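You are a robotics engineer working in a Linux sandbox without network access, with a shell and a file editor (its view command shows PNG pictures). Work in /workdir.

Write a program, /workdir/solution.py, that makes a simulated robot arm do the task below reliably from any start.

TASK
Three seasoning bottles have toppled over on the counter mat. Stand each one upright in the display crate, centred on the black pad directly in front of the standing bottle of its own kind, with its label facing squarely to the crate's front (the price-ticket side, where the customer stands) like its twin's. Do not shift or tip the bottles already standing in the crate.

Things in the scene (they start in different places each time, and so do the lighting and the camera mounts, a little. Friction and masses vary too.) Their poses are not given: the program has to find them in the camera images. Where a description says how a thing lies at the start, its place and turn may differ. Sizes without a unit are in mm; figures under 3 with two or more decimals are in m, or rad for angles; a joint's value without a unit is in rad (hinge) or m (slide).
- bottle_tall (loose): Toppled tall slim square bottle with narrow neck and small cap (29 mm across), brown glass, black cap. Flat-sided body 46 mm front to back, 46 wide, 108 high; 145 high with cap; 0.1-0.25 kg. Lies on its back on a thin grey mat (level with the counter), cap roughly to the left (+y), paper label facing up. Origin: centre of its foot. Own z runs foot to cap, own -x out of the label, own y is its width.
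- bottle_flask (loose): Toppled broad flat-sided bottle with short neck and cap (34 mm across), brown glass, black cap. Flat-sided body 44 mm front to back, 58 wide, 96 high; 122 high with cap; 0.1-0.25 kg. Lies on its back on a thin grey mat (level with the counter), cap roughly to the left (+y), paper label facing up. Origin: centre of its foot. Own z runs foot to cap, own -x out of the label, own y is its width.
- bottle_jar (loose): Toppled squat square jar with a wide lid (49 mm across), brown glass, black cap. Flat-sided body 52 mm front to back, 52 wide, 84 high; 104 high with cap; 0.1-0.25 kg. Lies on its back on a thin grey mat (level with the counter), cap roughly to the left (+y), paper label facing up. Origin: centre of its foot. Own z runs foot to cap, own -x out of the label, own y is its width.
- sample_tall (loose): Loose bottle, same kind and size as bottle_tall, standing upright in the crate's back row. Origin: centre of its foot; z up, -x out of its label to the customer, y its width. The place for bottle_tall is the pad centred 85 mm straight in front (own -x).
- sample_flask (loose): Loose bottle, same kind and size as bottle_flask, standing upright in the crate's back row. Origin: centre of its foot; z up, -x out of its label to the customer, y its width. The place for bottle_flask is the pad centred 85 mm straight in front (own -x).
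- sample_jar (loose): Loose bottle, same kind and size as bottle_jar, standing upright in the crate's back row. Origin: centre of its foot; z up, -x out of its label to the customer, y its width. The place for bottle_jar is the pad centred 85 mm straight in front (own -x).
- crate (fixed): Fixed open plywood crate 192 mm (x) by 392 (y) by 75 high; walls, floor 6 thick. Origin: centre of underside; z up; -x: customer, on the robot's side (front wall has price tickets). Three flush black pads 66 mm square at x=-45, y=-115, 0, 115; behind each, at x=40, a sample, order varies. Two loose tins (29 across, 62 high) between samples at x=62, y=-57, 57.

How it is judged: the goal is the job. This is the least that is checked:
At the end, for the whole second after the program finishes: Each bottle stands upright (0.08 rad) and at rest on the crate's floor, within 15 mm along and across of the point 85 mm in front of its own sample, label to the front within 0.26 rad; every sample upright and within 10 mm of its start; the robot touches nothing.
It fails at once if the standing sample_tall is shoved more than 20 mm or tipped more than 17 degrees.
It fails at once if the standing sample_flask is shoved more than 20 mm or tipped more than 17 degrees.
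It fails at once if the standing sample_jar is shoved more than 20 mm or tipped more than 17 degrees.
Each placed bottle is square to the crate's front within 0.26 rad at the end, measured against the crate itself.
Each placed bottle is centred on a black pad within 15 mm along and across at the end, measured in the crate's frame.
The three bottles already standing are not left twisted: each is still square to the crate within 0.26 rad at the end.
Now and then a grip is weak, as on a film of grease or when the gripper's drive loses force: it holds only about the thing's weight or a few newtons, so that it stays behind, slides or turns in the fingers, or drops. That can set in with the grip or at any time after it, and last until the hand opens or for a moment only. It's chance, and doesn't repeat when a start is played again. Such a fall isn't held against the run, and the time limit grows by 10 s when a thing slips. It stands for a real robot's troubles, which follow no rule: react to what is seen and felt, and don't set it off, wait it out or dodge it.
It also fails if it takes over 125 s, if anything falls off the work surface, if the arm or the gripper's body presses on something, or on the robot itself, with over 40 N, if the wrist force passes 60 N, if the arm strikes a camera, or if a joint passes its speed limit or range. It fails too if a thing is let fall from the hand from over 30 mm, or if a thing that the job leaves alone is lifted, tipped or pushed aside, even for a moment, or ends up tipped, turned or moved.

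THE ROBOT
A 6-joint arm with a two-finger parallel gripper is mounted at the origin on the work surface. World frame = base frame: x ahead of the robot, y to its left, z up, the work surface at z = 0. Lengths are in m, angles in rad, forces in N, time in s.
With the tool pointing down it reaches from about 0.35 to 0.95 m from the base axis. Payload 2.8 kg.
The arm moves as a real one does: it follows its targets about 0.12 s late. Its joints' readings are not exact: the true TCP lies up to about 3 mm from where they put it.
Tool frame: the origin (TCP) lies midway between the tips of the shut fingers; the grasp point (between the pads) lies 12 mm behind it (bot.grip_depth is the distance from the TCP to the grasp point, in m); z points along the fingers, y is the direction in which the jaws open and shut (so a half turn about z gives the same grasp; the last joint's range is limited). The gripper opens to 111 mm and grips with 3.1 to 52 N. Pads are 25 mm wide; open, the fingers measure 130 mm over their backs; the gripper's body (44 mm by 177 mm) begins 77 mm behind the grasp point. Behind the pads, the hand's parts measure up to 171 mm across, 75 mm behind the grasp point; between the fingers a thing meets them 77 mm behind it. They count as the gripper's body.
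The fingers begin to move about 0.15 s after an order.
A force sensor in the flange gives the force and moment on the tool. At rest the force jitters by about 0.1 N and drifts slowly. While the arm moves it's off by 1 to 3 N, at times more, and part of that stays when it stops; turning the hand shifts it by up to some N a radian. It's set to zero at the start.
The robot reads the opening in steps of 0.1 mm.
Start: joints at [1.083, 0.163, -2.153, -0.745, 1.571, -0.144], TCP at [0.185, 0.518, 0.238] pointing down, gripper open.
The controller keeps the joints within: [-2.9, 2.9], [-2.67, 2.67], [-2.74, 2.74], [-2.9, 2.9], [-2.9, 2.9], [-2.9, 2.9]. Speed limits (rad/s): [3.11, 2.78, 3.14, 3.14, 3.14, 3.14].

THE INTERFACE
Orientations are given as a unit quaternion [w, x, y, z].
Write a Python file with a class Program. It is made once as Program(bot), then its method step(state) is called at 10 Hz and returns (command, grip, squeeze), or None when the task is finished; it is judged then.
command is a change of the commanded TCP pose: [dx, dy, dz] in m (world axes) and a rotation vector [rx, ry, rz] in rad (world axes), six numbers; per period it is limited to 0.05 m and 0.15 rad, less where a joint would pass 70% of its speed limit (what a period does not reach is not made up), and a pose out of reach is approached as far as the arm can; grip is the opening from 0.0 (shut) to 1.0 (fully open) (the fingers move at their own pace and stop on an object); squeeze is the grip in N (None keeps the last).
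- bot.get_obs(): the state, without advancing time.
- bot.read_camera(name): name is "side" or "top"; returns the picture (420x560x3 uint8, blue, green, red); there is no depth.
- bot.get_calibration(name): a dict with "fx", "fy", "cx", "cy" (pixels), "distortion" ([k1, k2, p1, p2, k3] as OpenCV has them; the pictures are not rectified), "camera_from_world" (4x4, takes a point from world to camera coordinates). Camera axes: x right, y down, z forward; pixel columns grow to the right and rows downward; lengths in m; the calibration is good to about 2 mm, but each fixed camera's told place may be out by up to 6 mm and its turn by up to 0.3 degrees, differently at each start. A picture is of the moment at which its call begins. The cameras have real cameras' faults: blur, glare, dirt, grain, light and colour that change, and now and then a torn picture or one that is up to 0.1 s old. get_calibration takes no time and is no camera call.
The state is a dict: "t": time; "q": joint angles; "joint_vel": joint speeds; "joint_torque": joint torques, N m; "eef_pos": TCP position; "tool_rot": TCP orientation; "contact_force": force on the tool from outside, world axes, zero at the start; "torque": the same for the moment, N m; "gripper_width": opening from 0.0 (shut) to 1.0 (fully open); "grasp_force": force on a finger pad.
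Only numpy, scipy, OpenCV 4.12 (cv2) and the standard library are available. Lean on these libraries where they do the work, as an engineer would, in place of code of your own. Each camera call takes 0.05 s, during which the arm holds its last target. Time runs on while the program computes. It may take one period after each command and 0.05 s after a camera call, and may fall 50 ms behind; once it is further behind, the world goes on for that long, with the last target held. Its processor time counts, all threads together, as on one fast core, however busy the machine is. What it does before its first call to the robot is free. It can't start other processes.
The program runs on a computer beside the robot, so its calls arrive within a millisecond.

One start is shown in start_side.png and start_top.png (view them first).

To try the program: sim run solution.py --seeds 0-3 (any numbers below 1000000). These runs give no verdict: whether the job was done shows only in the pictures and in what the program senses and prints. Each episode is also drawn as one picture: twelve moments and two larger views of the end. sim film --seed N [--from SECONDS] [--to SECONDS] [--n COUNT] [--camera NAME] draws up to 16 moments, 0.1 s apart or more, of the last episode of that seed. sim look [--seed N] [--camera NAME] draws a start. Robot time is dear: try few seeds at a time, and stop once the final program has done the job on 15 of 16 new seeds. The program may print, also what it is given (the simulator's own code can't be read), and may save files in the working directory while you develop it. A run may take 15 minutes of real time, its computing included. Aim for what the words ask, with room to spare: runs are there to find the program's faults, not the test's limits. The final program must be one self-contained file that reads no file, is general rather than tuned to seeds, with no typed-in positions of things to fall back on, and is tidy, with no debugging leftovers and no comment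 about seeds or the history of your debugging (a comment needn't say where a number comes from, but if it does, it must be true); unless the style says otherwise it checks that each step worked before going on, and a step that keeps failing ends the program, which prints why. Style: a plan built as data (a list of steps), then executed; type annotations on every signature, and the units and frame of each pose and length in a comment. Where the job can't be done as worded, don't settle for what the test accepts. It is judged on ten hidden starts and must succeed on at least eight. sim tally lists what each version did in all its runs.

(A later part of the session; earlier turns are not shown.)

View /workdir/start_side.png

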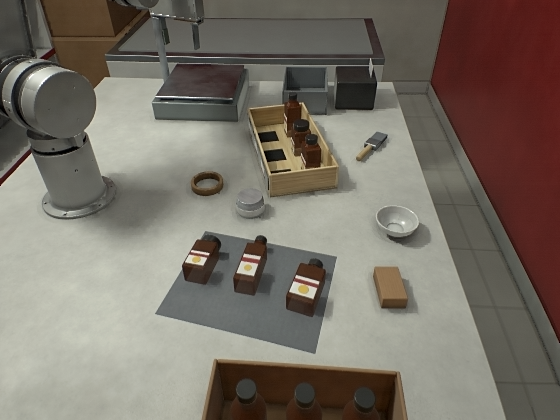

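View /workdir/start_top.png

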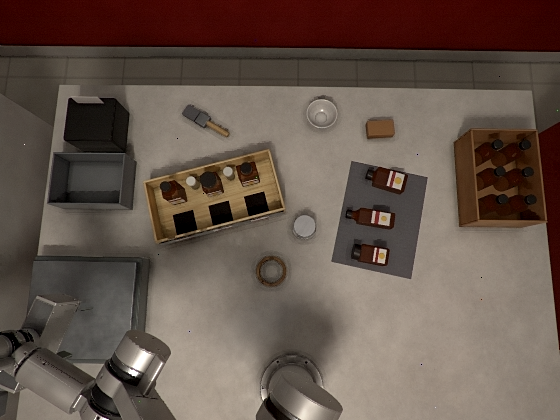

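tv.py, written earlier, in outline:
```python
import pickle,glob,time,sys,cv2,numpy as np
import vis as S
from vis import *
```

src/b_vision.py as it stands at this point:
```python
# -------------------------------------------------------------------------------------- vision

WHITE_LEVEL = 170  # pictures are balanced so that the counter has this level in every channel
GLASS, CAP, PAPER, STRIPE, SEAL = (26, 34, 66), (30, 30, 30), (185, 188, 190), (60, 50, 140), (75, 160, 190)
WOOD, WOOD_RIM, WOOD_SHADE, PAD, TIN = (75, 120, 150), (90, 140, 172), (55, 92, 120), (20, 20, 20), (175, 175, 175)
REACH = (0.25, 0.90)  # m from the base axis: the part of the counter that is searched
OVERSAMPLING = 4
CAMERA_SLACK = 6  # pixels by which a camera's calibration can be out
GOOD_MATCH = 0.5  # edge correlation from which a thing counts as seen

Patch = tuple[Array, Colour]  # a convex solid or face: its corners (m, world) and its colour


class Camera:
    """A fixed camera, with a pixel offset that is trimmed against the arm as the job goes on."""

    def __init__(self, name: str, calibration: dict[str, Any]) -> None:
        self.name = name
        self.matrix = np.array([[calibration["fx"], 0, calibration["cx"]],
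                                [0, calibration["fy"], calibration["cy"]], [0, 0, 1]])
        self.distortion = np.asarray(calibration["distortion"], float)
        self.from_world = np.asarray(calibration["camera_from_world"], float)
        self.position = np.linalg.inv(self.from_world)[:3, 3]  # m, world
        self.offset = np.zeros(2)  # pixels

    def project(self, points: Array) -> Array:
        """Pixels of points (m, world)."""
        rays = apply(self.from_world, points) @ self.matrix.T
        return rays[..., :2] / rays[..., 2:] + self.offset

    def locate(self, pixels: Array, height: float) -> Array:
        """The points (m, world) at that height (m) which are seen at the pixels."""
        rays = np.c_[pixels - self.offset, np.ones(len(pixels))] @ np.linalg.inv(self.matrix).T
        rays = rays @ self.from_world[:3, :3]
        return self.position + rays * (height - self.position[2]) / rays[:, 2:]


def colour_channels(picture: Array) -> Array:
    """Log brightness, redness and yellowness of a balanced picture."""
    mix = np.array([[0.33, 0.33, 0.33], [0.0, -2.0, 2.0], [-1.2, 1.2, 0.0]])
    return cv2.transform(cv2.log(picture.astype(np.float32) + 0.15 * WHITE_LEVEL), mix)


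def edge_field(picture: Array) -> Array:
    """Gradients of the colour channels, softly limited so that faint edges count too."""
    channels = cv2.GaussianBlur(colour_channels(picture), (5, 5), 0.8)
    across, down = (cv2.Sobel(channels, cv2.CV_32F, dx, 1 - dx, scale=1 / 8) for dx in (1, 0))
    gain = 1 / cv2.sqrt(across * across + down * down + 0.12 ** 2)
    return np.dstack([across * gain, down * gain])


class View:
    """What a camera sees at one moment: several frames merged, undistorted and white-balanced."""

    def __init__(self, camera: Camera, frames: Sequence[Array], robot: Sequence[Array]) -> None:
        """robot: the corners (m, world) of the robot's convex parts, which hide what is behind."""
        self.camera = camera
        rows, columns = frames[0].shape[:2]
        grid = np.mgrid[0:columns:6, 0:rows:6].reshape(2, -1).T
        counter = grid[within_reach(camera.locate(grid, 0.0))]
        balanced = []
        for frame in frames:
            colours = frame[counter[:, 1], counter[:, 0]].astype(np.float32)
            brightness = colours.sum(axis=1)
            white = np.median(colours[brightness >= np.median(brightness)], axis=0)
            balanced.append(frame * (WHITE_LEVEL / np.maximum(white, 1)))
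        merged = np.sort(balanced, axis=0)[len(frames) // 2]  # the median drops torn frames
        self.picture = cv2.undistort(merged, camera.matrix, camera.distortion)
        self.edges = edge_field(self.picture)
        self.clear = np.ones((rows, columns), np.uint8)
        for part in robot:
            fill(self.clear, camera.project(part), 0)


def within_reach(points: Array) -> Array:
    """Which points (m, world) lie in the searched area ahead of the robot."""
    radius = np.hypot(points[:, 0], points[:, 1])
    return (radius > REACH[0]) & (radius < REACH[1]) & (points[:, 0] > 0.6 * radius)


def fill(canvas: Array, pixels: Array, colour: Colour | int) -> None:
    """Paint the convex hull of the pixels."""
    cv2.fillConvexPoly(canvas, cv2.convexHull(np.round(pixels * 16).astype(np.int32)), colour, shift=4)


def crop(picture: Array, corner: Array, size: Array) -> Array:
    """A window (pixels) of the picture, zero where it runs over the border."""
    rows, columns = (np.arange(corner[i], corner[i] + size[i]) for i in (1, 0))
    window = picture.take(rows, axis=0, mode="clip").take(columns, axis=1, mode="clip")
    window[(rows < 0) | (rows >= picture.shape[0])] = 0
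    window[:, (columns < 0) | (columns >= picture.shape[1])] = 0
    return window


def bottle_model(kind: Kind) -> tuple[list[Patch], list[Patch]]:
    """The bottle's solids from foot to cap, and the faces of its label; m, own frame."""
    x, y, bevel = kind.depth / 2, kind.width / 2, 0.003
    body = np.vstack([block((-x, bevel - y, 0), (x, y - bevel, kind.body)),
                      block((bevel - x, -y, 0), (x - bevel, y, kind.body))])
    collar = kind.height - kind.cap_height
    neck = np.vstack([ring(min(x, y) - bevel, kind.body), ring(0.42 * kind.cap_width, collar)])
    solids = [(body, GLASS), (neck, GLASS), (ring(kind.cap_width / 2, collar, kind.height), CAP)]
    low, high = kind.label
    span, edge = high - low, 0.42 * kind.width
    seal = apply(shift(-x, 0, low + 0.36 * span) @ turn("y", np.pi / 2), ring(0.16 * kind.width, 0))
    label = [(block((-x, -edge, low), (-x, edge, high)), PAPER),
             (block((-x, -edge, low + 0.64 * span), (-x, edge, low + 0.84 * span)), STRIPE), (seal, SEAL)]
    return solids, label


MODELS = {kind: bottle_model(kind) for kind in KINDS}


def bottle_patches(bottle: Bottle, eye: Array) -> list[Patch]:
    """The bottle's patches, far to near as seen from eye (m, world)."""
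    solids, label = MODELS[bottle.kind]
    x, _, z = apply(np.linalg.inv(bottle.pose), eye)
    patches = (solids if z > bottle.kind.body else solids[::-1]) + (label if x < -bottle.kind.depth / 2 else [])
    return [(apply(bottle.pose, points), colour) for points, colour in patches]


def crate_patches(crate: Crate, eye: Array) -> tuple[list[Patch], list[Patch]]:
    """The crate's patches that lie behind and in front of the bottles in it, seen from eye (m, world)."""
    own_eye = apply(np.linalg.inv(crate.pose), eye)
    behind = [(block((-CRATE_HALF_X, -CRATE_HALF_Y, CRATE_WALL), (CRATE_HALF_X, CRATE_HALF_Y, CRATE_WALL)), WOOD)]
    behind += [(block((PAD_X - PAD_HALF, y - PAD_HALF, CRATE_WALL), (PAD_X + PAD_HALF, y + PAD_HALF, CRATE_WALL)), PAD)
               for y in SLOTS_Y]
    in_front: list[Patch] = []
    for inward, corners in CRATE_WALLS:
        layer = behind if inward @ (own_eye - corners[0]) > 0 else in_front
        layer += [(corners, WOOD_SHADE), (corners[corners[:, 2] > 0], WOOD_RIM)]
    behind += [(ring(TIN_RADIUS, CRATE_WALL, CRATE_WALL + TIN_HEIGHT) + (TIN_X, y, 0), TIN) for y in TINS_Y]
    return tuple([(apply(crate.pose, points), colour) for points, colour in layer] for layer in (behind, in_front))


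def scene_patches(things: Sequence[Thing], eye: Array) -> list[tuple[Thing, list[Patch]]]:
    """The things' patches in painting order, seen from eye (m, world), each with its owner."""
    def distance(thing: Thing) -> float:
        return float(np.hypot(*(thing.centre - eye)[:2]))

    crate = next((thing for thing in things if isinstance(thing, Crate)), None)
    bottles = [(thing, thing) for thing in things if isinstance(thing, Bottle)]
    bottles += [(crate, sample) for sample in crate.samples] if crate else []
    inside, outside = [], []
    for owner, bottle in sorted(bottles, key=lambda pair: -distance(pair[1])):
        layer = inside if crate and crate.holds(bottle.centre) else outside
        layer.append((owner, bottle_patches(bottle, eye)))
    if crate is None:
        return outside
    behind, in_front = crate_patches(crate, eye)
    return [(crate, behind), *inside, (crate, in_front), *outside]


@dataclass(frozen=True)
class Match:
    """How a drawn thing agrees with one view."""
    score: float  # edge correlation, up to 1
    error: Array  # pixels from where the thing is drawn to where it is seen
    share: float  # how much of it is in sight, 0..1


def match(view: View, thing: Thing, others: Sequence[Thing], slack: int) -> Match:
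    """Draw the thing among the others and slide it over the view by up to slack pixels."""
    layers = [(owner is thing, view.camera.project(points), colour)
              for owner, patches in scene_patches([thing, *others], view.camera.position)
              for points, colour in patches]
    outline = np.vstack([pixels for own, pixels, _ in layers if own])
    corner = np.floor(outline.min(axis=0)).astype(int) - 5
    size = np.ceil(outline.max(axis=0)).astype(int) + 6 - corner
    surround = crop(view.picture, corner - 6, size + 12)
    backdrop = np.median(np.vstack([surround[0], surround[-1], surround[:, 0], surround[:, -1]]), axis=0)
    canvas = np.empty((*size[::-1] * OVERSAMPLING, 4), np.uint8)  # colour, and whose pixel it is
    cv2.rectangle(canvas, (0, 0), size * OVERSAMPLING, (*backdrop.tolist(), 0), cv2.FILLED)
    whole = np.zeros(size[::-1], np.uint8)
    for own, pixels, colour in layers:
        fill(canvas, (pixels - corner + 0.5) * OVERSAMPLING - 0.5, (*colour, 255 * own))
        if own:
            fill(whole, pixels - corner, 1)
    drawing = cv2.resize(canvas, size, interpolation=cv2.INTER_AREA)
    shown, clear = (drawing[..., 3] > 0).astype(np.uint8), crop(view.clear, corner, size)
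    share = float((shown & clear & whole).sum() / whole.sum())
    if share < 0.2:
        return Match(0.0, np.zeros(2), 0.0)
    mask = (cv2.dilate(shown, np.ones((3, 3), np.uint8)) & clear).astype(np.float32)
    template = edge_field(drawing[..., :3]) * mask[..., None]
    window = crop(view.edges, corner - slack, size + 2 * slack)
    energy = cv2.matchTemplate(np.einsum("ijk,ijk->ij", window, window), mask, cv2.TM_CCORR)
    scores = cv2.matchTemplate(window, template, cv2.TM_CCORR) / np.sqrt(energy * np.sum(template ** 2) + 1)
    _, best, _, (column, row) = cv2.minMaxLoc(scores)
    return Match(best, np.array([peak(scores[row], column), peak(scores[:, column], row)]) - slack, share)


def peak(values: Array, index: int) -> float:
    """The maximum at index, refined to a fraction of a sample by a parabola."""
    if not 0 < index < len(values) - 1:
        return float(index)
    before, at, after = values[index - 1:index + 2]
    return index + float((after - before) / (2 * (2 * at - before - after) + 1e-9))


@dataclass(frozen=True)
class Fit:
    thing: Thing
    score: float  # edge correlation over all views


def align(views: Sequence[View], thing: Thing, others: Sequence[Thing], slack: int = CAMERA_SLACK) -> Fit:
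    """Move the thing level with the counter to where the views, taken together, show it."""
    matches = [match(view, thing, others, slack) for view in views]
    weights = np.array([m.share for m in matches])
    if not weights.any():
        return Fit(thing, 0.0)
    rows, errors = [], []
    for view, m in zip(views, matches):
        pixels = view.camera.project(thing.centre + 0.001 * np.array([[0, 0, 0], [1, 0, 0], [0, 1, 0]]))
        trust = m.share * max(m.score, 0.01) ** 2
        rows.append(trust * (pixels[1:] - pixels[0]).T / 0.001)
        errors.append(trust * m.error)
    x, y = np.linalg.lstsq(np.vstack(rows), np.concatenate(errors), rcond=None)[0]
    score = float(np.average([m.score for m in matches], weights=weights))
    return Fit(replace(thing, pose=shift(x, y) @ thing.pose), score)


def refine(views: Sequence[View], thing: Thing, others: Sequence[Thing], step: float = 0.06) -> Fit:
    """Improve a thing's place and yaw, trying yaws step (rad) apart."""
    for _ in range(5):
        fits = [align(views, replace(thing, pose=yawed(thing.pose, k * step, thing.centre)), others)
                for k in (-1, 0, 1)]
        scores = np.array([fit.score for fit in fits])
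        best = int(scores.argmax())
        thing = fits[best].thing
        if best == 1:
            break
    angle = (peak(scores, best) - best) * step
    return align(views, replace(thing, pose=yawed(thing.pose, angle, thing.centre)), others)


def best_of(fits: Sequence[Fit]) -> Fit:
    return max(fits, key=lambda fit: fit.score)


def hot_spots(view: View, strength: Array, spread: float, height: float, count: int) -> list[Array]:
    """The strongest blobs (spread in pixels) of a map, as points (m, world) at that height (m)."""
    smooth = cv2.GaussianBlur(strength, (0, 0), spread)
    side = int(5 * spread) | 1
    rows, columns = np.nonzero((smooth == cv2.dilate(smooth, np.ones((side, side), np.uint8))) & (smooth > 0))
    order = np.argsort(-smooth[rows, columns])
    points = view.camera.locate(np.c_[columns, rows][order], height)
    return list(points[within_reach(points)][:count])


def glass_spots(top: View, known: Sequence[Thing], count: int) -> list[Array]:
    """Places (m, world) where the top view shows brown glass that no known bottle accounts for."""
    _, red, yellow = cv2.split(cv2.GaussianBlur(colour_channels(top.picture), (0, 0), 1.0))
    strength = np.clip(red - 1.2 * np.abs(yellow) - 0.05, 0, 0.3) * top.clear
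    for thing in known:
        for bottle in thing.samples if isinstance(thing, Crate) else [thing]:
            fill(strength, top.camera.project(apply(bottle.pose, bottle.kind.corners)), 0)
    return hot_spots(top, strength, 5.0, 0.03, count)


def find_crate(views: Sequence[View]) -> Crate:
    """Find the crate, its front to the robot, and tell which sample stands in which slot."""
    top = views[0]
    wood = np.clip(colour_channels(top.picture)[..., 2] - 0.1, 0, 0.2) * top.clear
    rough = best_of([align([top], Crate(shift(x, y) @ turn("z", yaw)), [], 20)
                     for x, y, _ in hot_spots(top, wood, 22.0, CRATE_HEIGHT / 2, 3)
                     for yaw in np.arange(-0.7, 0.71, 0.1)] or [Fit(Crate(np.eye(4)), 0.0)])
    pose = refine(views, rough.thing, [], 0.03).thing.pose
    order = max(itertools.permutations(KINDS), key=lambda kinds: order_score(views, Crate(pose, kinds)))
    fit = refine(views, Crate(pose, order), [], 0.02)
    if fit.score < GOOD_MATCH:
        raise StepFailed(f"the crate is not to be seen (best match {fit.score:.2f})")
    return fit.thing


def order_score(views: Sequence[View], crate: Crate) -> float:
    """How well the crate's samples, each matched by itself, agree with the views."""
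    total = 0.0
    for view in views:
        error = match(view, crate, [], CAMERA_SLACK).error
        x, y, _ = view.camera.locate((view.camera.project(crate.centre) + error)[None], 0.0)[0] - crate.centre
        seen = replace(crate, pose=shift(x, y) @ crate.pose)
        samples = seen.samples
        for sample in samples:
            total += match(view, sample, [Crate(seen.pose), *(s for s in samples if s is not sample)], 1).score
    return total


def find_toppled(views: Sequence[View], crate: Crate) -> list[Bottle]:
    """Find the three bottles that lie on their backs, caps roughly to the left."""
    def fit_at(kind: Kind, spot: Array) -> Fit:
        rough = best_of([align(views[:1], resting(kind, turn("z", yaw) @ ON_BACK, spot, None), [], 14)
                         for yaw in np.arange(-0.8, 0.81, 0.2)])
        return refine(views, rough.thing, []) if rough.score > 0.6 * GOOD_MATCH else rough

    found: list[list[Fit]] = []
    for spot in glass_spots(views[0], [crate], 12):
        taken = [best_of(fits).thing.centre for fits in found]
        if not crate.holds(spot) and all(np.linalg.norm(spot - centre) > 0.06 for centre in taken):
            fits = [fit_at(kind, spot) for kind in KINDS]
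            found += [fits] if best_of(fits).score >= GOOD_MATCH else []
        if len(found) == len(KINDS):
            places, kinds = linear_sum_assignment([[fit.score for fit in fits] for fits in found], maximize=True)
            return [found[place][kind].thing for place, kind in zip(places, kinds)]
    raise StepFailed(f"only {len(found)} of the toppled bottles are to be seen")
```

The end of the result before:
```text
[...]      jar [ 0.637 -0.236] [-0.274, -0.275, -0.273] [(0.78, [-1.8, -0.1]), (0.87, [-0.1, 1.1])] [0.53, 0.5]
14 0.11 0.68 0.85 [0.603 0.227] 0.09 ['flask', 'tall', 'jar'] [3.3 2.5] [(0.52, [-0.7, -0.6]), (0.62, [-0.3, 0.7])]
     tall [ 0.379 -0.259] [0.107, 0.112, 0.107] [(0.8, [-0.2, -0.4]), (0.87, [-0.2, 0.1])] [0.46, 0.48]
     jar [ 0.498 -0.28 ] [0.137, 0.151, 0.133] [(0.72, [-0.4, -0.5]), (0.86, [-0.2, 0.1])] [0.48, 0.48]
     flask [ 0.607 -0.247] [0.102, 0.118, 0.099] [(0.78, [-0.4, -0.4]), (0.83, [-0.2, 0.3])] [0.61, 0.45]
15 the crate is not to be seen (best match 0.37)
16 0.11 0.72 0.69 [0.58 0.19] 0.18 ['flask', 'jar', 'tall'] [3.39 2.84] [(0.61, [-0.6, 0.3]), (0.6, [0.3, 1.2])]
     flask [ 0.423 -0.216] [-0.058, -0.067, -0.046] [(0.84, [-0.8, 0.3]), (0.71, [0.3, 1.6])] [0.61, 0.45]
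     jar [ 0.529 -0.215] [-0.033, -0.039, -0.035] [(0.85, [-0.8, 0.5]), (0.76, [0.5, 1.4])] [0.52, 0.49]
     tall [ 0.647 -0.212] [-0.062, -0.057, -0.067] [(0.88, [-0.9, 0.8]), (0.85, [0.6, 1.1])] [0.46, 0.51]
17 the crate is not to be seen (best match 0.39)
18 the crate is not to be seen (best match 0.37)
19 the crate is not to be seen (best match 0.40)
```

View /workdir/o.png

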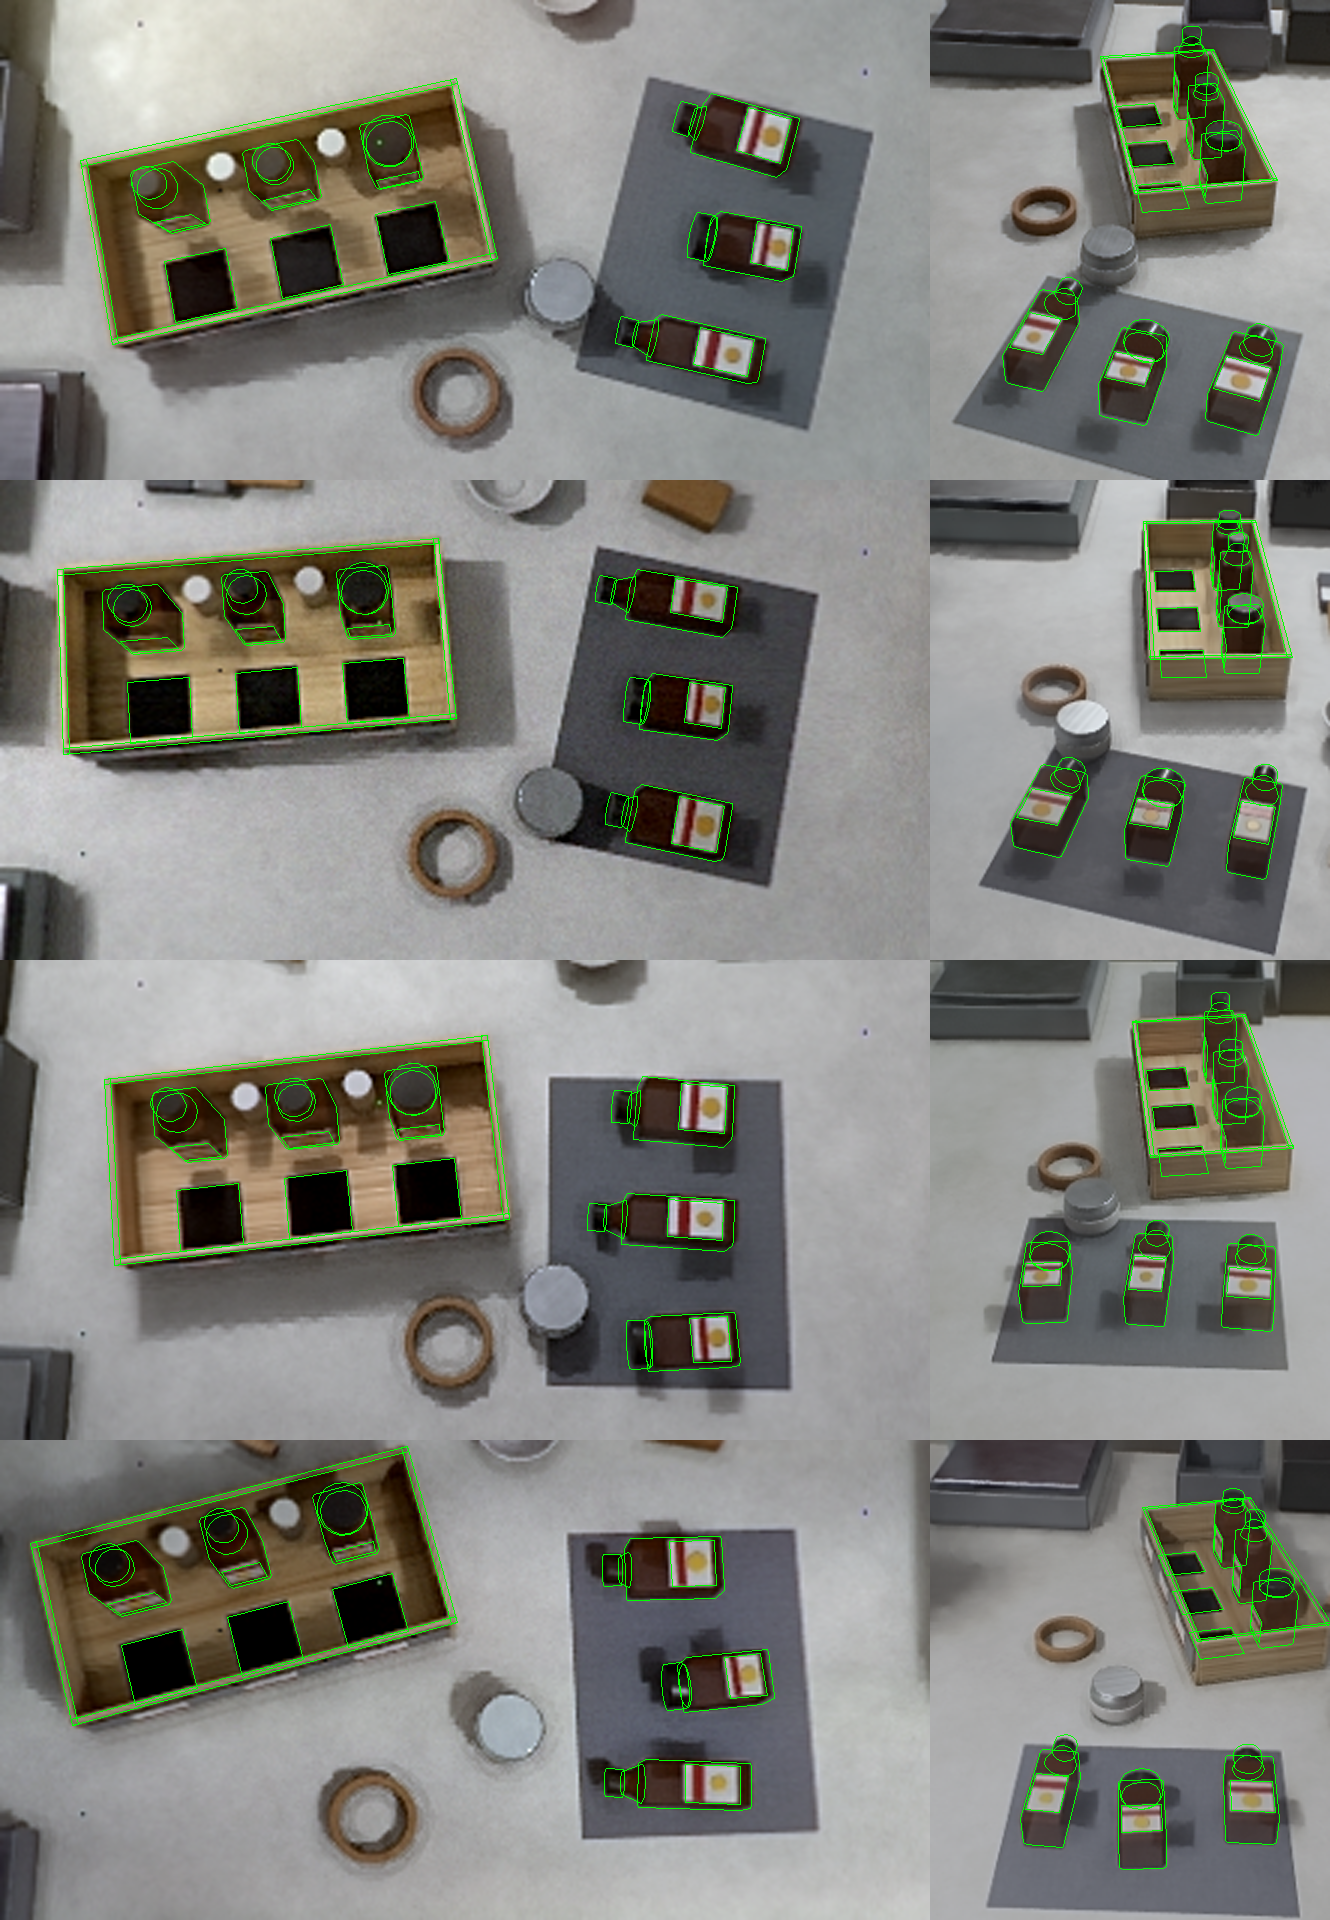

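```bash
cd /workdir; export OMP_NUM_THREADS=1 OPENBLAS_NUM_THREADS=1; cat > t.py <<'E'
from tv import *
fs=sorted(glob.glob('data/p*.pkl'))
for k in (0,3,4,8,9,11):
    d=pickle.load(open(fs[k],'rb'))
    V=[View(Camera(n,d['cal'][n]),d['img'][n][:3],[]) for n in('top','side')];top=V[0]
    wood = np.clip(colour_channels(top.picture)[..., 2] - 0.1, 0, 0.2) * top.clear
    hs=hot_spots(top, wood, 22.0, CRATE_HEIGHT / 2, 3);print(np.round(hs,3).tolist())
    x,y,_=hs[0]
    for sl in(20,40):
      r=best_of([align([top], Crate(shift(x, y) @ turn("z", yaw)), [], sl) for yaw in np.arange(-0.7, 0.71, 0.1)]);print('  ',sl,r.score,r.thing.centre.round(3))
d=pickle.load(open(fs[0],'rb'))
cv2.imwrite('o.png',np.hstack([cv2.resize(d['img']['top'][0][110:260,420:560],None,fx=5,fy=5,interpolation=2),cv2.resize(d['img']['side'][0][270:420,180:420],None,fx=5,fy=5,interpolation=2)]))
E
python3 t.py
```

View /workdir/o.png

```text
[[0.596, -0.631, 0.038], [0.631, 0.321, 0.038], [0.856, -0.224, 0.038]]
   20 0.14190995693206787 [ 0.602 -0.614  0.   ]
   40 0.14297661185264587 [ 0.603 -0.74   0.   ]
[[0.624, -0.613, 0.038], [0.547, 0.327, 0.038], [0.828, -0.217, 0.038]]
   20 0.14358679950237274 [ 0.67  -0.601  0.   ]
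   40 0.1653776913881302 [ 0.679 -0.703  0.   ]
[[0.618, -0.618, 0.038], [0.647, 0.186, 0.038]]
   20 0.16038745641708374 [ 0.673 -0.614  0.   ]
   40 0.16853965818881989 [ 0.681 -0.715  0.   ]
[[0.624, -0.626, 0.038], [0.605, 0.323, 0.038]]
   20 0.11709979176521301 [ 0.672 -0.61   0.   ]
   40 0.11709979176521301 [ 0.672 -0.61   0.   ]
[[0.547, 0.306, 0.038], [0.607, -0.575, 0.038], [0.851, -0.204, 0.038]]
   20 0.3287601172924042 [0.529 0.327 0.   ]
   40 0.5075119733810425 [0.54  0.213 0.   ]
[[0.622, -0.612, 0.038], [0.545, 0.346, 0.038]]
   20 0.11279567331075668 [ 0.611 -0.676  0.   ]
   40 0.179899662733078 [ 0.678 -0.703  0.   ]
```

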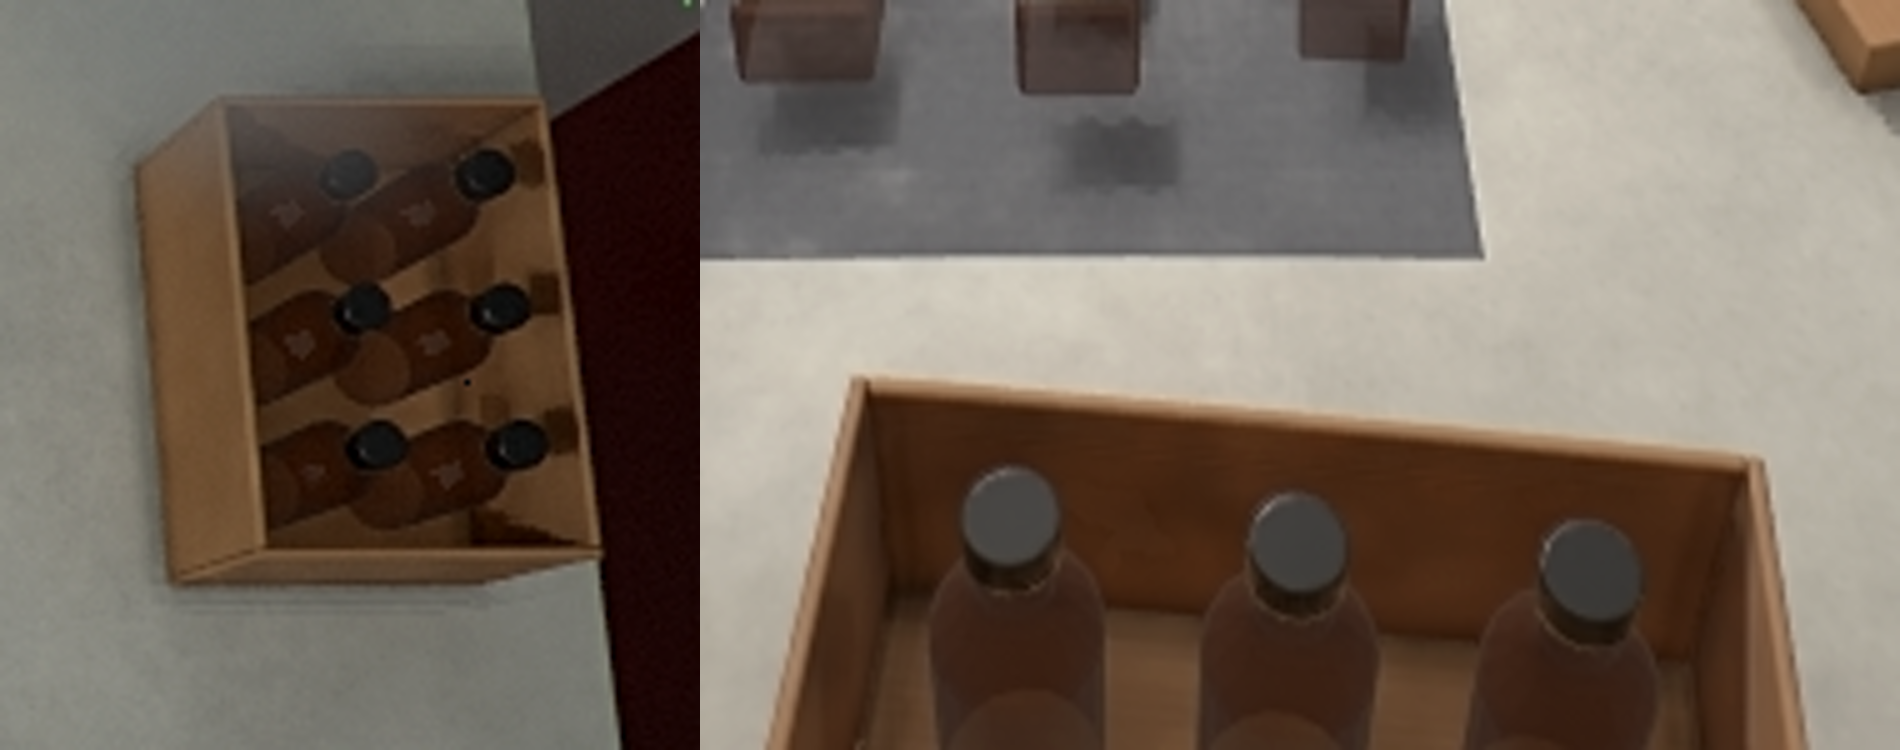

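```bash
cd /workdir; export OMP_NUM_THREADS=1 OPENBLAS_NUM_THREADS=1; cat > t.py <<'E'
from tv import *
fs=sorted(glob.glob('data/p*.pkl'))
d=pickle.load(open(fs[0],'rb'));C=[Camera(n,d['cal'][n]) for n in('top','side')]
def tri(a,b):
    u=[cv2.undistortPoints(np.array([[p]],float),c.matrix,c.distortion).reshape(2,1) for c,p in zip(C,(a,b))]
    X=cv2.triangulatePoints(C[0].from_world[:3],C[1].from_world[:3],*u);return (X[:3]/X[3]).ravel().round(3)
print('box corner',tri((464,129.6),(391.5,361.5)),tri((472,219.5),(210.5,345)),'cap',tri((489.5,144),(358,383.5)))
print('tin top',tri((120+938/5-.4,110+543/5-.4),(130+642/5-.4,70+637/5-.4)),'ring',tri((120+770/5-.4,110+732/5-.4),(130+465/5-.4,70+550/5-.4)))
E
python3 t.py
python3 - <<'E'
s=open('src/b_vision.py').read()
s=s.replace("""@ turn("z", yaw)), [], 20)
                     for x, y, _ in hot_spots(top, wood, 22.0, CRATE_HEIGHT / 2, 3)
                     for yaw in np.arange(-0.7, 0.71, 0.1)]""","""@ turn("z", yaw)), [], 50)
                     for x, y, _ in hot_spots(top, wood, 30.0, CRATE_HEIGHT / 2, 3)
                     for yaw in np.arange(-0.6, 0.61, 0.1)]""").replace("if fit.score < GOOD_MATCH:\n        raise StepFailed(f\"the crate","if fit.score < 0.8 * GOOD_MATCH:\n        raise StepFailed(f\"the crate")
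open('src/b_vision.py','w').write(s)
E
cat src/a_head.py src/b_vision.py > vis.py; python3 tv.py
```

```text
box corner [ 0.758 -0.524  0.12 ] [ 0.485 -0.522  0.12 ] cap [ 0.701 -0.579  0.149]
tin top [ 0.504 -0.055  0.049] ring [0.392 0.047 0.023]
0 0.13 0.92 1.17 [0.609 0.218] 0.09 ['flask', 'tall', 'jar'] [3.64 2.77] [(0.58, [-0.2, -1.2]), (0.55, [-1.4, 0.4])]
     flask [ 0.406 -0.263] [0.085, 0.083, 0.088] [(0.86, [-0.3, -0.8]), (0.7, [-1.5, 0.2])] [0.57, 0.44]
     jar [ 0.521 -0.268] [0.097, 0.1, 0.097] [(0.85, [-0.3, -1.0]), (0.79, [-1.0, 0.2])] [0.52, 0.45]
     tall [ 0.639 -0.223] [0.039, 0.041, 0.035] [(0.88, [-0.2, -1.2]), (0.85, [-1.0, 0.2])] [0.47, 0.51]
1 0.12 0.82 0.97 [0.537 0.219] 0.24 ['jar', 'flask', 'tall'] [2.77 2.11] [(0.52, [-0.4, 0.2]), (0.48, [0.2, 1.0])]
     flask [ 0.637 -0.255] [-0.266, -0.267, -0.266] [(0.83, [0.4, 0.1]), (0.82, [0.1, -0.4])] [0.64, 0.5]
     jar [ 0.517 -0.26 ] [-0.177, -0.183, -0.17] [(0.82, [0.4, 0.3]), (0.78, [0.3, -0.4])] [0.5, 0.52]
     tall [ 0.408 -0.211] [-0.203, -0.209, -0.199] [(0.83, [0.3, 0.5]), (0.83, [0.4, -0.2])] [0.46, 0.5]
2 0.11 0.72 0.98 [0.607 0.231] 0.11 ['jar', 'tall', 'flask'] [3.09 2.66] [(0.54, [0.1, -1.1]), (0.57, [-0.8, -0.1])]
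     flask [ 0.436 -0.209] [-0.192, -0.19, -0.184] [(0.8, [0.3, -0.1]), (0.8, [-0.0, -0.3])] [0.65, 0.54]
     jar [ 0.559 -0.218] [-0.124, -0.133, -0.123] [(0.76, [0.4, -0.4]), (0.78, [-0.3, -0.4])] [0.5, 0.52]
     tall [ 0.674 -0.216] [-0.165, -0.163, -0.168] [(0.84, [0.6, -0.6]), (0.78, [-0.5, -0.7])] [0.47, 0.51]
3 0.11 0.86 1.20 [0.559 0.247] 0.35 ['tall', 'jar', 'flask'] [3.83 2.93] [(0.56, [-1.6, 1.0]), (0.59, [0.8, 2.4])]
     tall [ 0.617 -0.21 ] [0.274, 0.279, 0.271] [(0.9, [-2.2, 1.3]), (0.88, [0.8, 2.4])] [0.47, 0.54]
     flask [ 0.397 -0.266] [0.235, 0.238, 0.23] [(0.91, [-2.0, 1.0]), (0.84, [0.7, 2.6])] [0.65, 0.48]
     jar [ 0.5   -0.208] [0.279, 0.29, 0.28] [(0.86, [-2.1, 1.1]), (0.84, [0.7, 2.6])] [0.53, 0.5]
4 0.11 0.80 0.97 [0.605 0.267] 0.16 ['flask', 'tall', 'jar'] [3.28 2.53] [(0.57, [0.2, -0.4]), (0.55, [-0.6, -0.7])]
     flask [ 0.674 -0.185] [0.231, 0.228, 0.229] [(0.82, [0.4, 0.1]), (0.8, [0.1, -0.4])] [0.66, 0.52]
     jar [ 0.566 -0.21 ] [0.177, 0.178, 0.174] [(0.82, [0.2, -0.0]), (0.79, [0.0, -0.2])] [0.48, 0.47]
     tall [ 0.439 -0.194] [0.185, 0.183, 0.184] [(0.87, [0.0, -0.1]), (0.71, [-0.1, -0.1])] [0.43, 0.44]
5 0.11 0.59 1.05 [0.572 0.2  ] 0.15 ['jar', 'flask', 'tall'] [3.36 2.66] [(0.56, [0.3, -0.7]), (0.56, [-0.7, -0.6])]
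     jar [ 0.393 -0.194] [0.077, 0.063, 0.08] [(0.79, [0.5, -0.6]), (0.82, [-0.4, -0.7])] [0.54, 0.51]
     tall [ 0.515 -0.181] [-0.041, -0.045, -0.04] [(0.84, [0.7, -0.6]), (0.86, [-0.4, -0.7])] [0.49, 0.5]
     flask [ 0.634 -0.189] [-0.068, -0.058, -0.066] [(0.81, [0.7, -0.5]), (0.83, [-0.4, -0.7])] [0.62, 0.53]
6 0.10 0.72 1.08 [0.621 0.232] 0.3 ['jar', 'tall', 'flask'] [4.44 3.45] [(0.63, [-0.6, -0.4]), (0.62, [-0.5, 1.2])]
     flask [ 0.662 -0.213] [0.052, 0.051, 0.051] [(0.79, [-0.7, -0.4]), (0.83, [-0.2, 0.5])] [0.62, 0.48]
     jar [ 0.541 -0.266] [0.13, 0.137, 0.124] [(0.78, [-0.7, -0.3]), (0.84, [-0.2, 0.5])] [0.51, 0.48]
     tall [ 0.432 -0.232] [-0.005, -0.008, -0.003] [(0.78, [-0.5, -0.4]), (0.85, [-0.2, 0.4])] [0.5, 0.49]
7 0.11 0.52 0.84 [0.59  0.233] 0.19 ['jar', 'tall', 'flask'] [3.86 3.16] [(0.69, [0.2, 0.6]), (0.6, [1.0, -0.7])]
     flask [ 0.428 -0.176] [-0.099, -0.102, -0.099] [(0.84, [1.0, 0.8]), (0.84, [0.7, -0.9])] [0.62, 0.48]
     jar [ 0.658 -0.208] [-0.199, -0.197, -0.195] [(0.81, [1.0, 0.5]), (0.86, [0.4, -0.8])] [0.56, 0.52]
     tall [ 0.551 -0.198] [-0.187, -0.186, -0.19] [(0.85, [1.1, 0.5]), (0.86, [0.5, -1.0])] [0.48, 0.5]
8 0.10 0.74 1.15 [0.595 0.223] 0.12 ['jar', 'tall', 'flask'] [3.96 3.19] [(0.54, [1.5, -0.8]), (0.61, [-0.4, -1.7])]
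     flask [ 0.534 -0.279] [0.049, 0.056, 0.046] [(0.85, [1.4, -0.2]), (0.79, [0.0, -1.7])] [0.64, 0.49]
     jar [ 0.645 -0.252] [0.133, 0.143, 0.13] [(0.81, [1.5, -0.1]), (0.81, [0.0, -1.6])] [0.55, 0.52]
     tall [ 0.414 -0.278] [0.108, 0.106, 0.108] [(0.88, [1.2, -0.3]), (0.79, [-0.1, -1.8])] [0.44, 0.49]
9 0.11 0.73 1.22 [0.543 0.216] 0.09 ['flask', 'jar', 'tall'] [4.62 3.76] [(0.7, [0.3, 0.7]), (0.59, [1.5, -0.7])]
     jar [ 0.475 -0.304] [-0.223, -0.237, -0.228] [(0.81, [0.7, 1.3]), (0.85, [0.8, -0.3])] [0.54, 0.5]
     flask [ 0.364 -0.269] [-0.223, -0.235, -0.219] [(0.83, [0.7, 1.2]), (0.85, [0.9, -0.3])] [0.62, 0.5]
     tall [ 0.592 -0.308] [-0.123, -0.122, -0.122] [(0.85, [0.7, 1.4]), (0.89, [0.8, -0.4])] [0.48, 0.53]
10 0.11 0.57 1.06 [0.583 0.262] 0.3 ['tall', 'flask', 'jar'] [3.42 2.58] [(0.51, [-0.1, -3.0]), (0.59, [-1.6, -0.2])]
     tall [ 0.62  -0.254] [0.203, 0.209, 0.204] [(0.86, [-0.1, -2.2]), (0.86, [-1.4, -0.0])] [0.46, 0.51]
     jar [ 0.385 -0.308] [0.194, 0.183, 0.206] [(0.82, [-0.6, -1.9]), (0.76, [-1.8, 0.1])] [0.47, 0.54]
     flask [ 0.509 -0.282] [0.152, 0.15, 0.157] [(0.85, [-0.3, -1.9]), (0.81, [-1.6, -0.0])] [0.6, 0.45]
11 0.11 0.80 1.02 [0.535 0.248] 0.13 ['tall', 'jar', 'flask'] [3.84 3.05] [(0.58, [-0.1, -1.9]), (0.61, [-1.6, 0.0])]
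     flask [ 0.648 -0.197] [-0.122, -0.123, -0.12] [(0.86, [0.2, -1.0]), (0.87, [-0.7, -0.2])] [0.67, 0.5]
     jar [ 0.405 -0.161] [-0.056, -0.079, -0.038] [(0.8, [-0.2, -1.6]), (0.88, [-0.9, -0.0])] [0.54, 0.53]
     tall [ 0.516 -0.185] [-0.003, -0.002, 0.002] [(0.88, [0.0, -1.3]), (0.9, [-0.9, -0.1])] [0.49, 0.49]
12 0.11 0.86 1.10 [0.626 0.239] 0.15 ['tall', 'flask', 'jar'] [2.63 2.18] [(0.57, [-0.1, -1.4]), (0.52, [-1.8, 0.1])]
     flask [ 0.538 -0.258] [-0.211, -0.221, -0.21] [(0.85, [0.0, -1.6]), (0.79, [-1.5, -0.2])] [0.65, 0.47]
     jar [ 0.423 -0.218] [-0.197, -0.207, -0.193] [(0.82, [0.0, -1.5]), (0.78, [-1.4, -0.3])] [0.49, 0.5]
     tall [ 0.653 -0.228] [-0.186, -0.177, -0.188] [(0.86, [0.1, -1.7]), (0.83, [-1.4, -0.1])] [0.47, 0.49]
13 0.12 0.83 0.99 [0.613 0.22 ] 0.32 ['jar', 'tall', 'flask'] [3.34 2.48] [(0.53, [-1.4, -0.2]), (0.56, [-0.2, 2.0])]
     tall [ 0.414 -0.166] [-0.188, -0.192, -0.182] [(0.86, [-1.4, -0.1]), (0.86, [-0.2, 1.5])] [0.48, 0.52]
     flask [ 0.524 -0.221] [-0.282, -0.274, -0.278] [(0.81, [-1.6, -0.2]), (0.85, [-0.2, 1.4])] [0.68, 0.5]
     jar [ 0.637 -0.236] [-0.274, -0.275, -0.273] [(0.78, [-1.8, -0.1]), (0.87, [-0.1, 1.1])] [0.53, 0.5]
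14 0.12 0.53 0.85 [0.603 0.227] 0.09 ['flask', 'tall', 'jar'] [3.3 2.5] [(0.52, [-0.7, -0.6]), (0.62, [-0.3, 0.7])]
     tall [ 0.379 -0.259] [0.107, 0.112, 0.107] [(0.8, [-0.2, -0.4]), (0.87, [-0.2, 0.1])] [0.46, 0.48]
     jar [ 0.498 -0.28 ] [0.137, 0.151, 0.133] [(0.72, [-0.4, -0.5]), (0.86, [-0.2, 0.1])] [0.48, 0.48]
     flask [ 0.607 -0.247] [0.102, 0.118, 0.099] [(0.78, [-0.4, -0.4]), (0.83, [-0.2, 0.3])] [0.61, 0.45]
15 0.11 0.58 0.83 [0.569 0.179] 0.18 ['tall', 'jar', 'flask'] [3.8 2.9] [(0.56, [-0.1, 0.1]), (0.65, [0.0, 0.1])]
     jar [ 0.601 -0.244] [0.073, 0.074, 0.07] [(0.8, [0.3, 0.7]), (0.88, [0.3, -0.1])] [0.57, 0.49]
     flask [ 0.367 -0.303] [0.152, 0.146, 0.157] [(0.83, [0.1, 0.7]), (0.82, [0.6, 0.1])] [0.61, 0.44]
     tall [ 0.485 -0.282] [0.124, 0.12, 0.124] [(0.86, [0.2, 0.8]), (0.84, [0.6, -0.1])] [0.46, 0.47]
16 0.12 0.76 0.67 [0.58 0.19] 0.19 ['flask', 'jar', 'tall'] [3.39 2.84] [(0.61, [-0.6, 0.3]), (0.6, [0.3, 1.2])]
     flask [ 0.423 -0.216] [-0.058, -0.067, -0.046] [(0.84, [-0.8, 0.3]), (0.71, [0.3, 1.6])] [0.61, 0.45]
     jar [ 0.529 -0.215] [-0.033, -0.039, -0.035] [(0.85, [-0.8, 0.5]), (0.76, [0.5, 1.4])] [0.52, 0.49]
     tall [ 0.647 -0.212] [-0.062, -0.057, -0.067] [(0.88, [-0.9, 0.8]), (0.85, [0.6, 1.1])] [0.46, 0.51]
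17 0.11 0.75 1.08 [0.596 0.232] 0.1 ['flask', 'jar', 'tall'] [4.35 3.47] [(0.62, [0.9, -0.5]), (0.69, [-0.3, -1.1])]
     flask [ 0.526 -0.212] [0.111, 0.122, 0.104] [(0.84, [0.8, -0.3]), (0.84, [-0.2, -0.8])] [0.59, 0.46]
     tall [ 0.634 -0.208] [0.041, 0.044, 0.036] [(0.88, [0.8, -0.2]), (0.89, [-0.1, -0.8])] [0.48, 0.53]
     jar [ 0.412 -0.223] [-0.001, -0.012, 0.002] [(0.81, [0.7, -0.5]), (0.82, [-0.3, -0.8])] [0.52, 0.48]
18 0.10 0.70 0.85 [0.575 0.26 ] 0.1 ['tall', 'jar', 'flask'] [3.84 3.03] [(0.53, [-0.4, -0.6]), (0.53, [-0.6, 0.8])]
     tall [ 0.62  -0.193] [-0.116, -0.117, -0.122] [(0.86, [-0.9, -0.6]), (0.86, [-0.5, 0.8])] [0.5, 0.53]
     flask [ 0.5   -0.209] [-0.071, -0.081, -0.065] [(0.85, [-1.1, -0.8]), (0.87, [-0.6, 0.9])] [0.65, 0.49]
     jar [ 0.385 -0.208] [-0.123, -0.134, -0.111] [(0.81, [-1.2, -0.9]), (0.85, [-0.7, 0.8])] [0.54, 0.54]
19 0.11 0.77 0.99 [0.535 0.21 ] 0.23 ['jar', 'tall', 'flask'] [4.2 3.4] [(0.68, [-0.3, 0.0]), (0.58, [0.1, 1.2])]
     flask [ 0.605 -0.209] [0.253, 0.249, 0.253] [(0.85, [-0.1, 0.2]), (0.86, [0.1, 0.1])] [0.68, 0.51]
     tall [ 0.502 -0.227] [0.175, 0.167, 0.175] [(0.85, [-0.1, 0.3]), (0.88, [0.2, 0.1])] [0.47, 0.49]
     jar [ 0.389 -0.294] [0.217, 0.219, 0.229] [(0.81, [0.0, 0.6]), (0.85, [0.3, 0.1])] [0.54, 0.46]
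```

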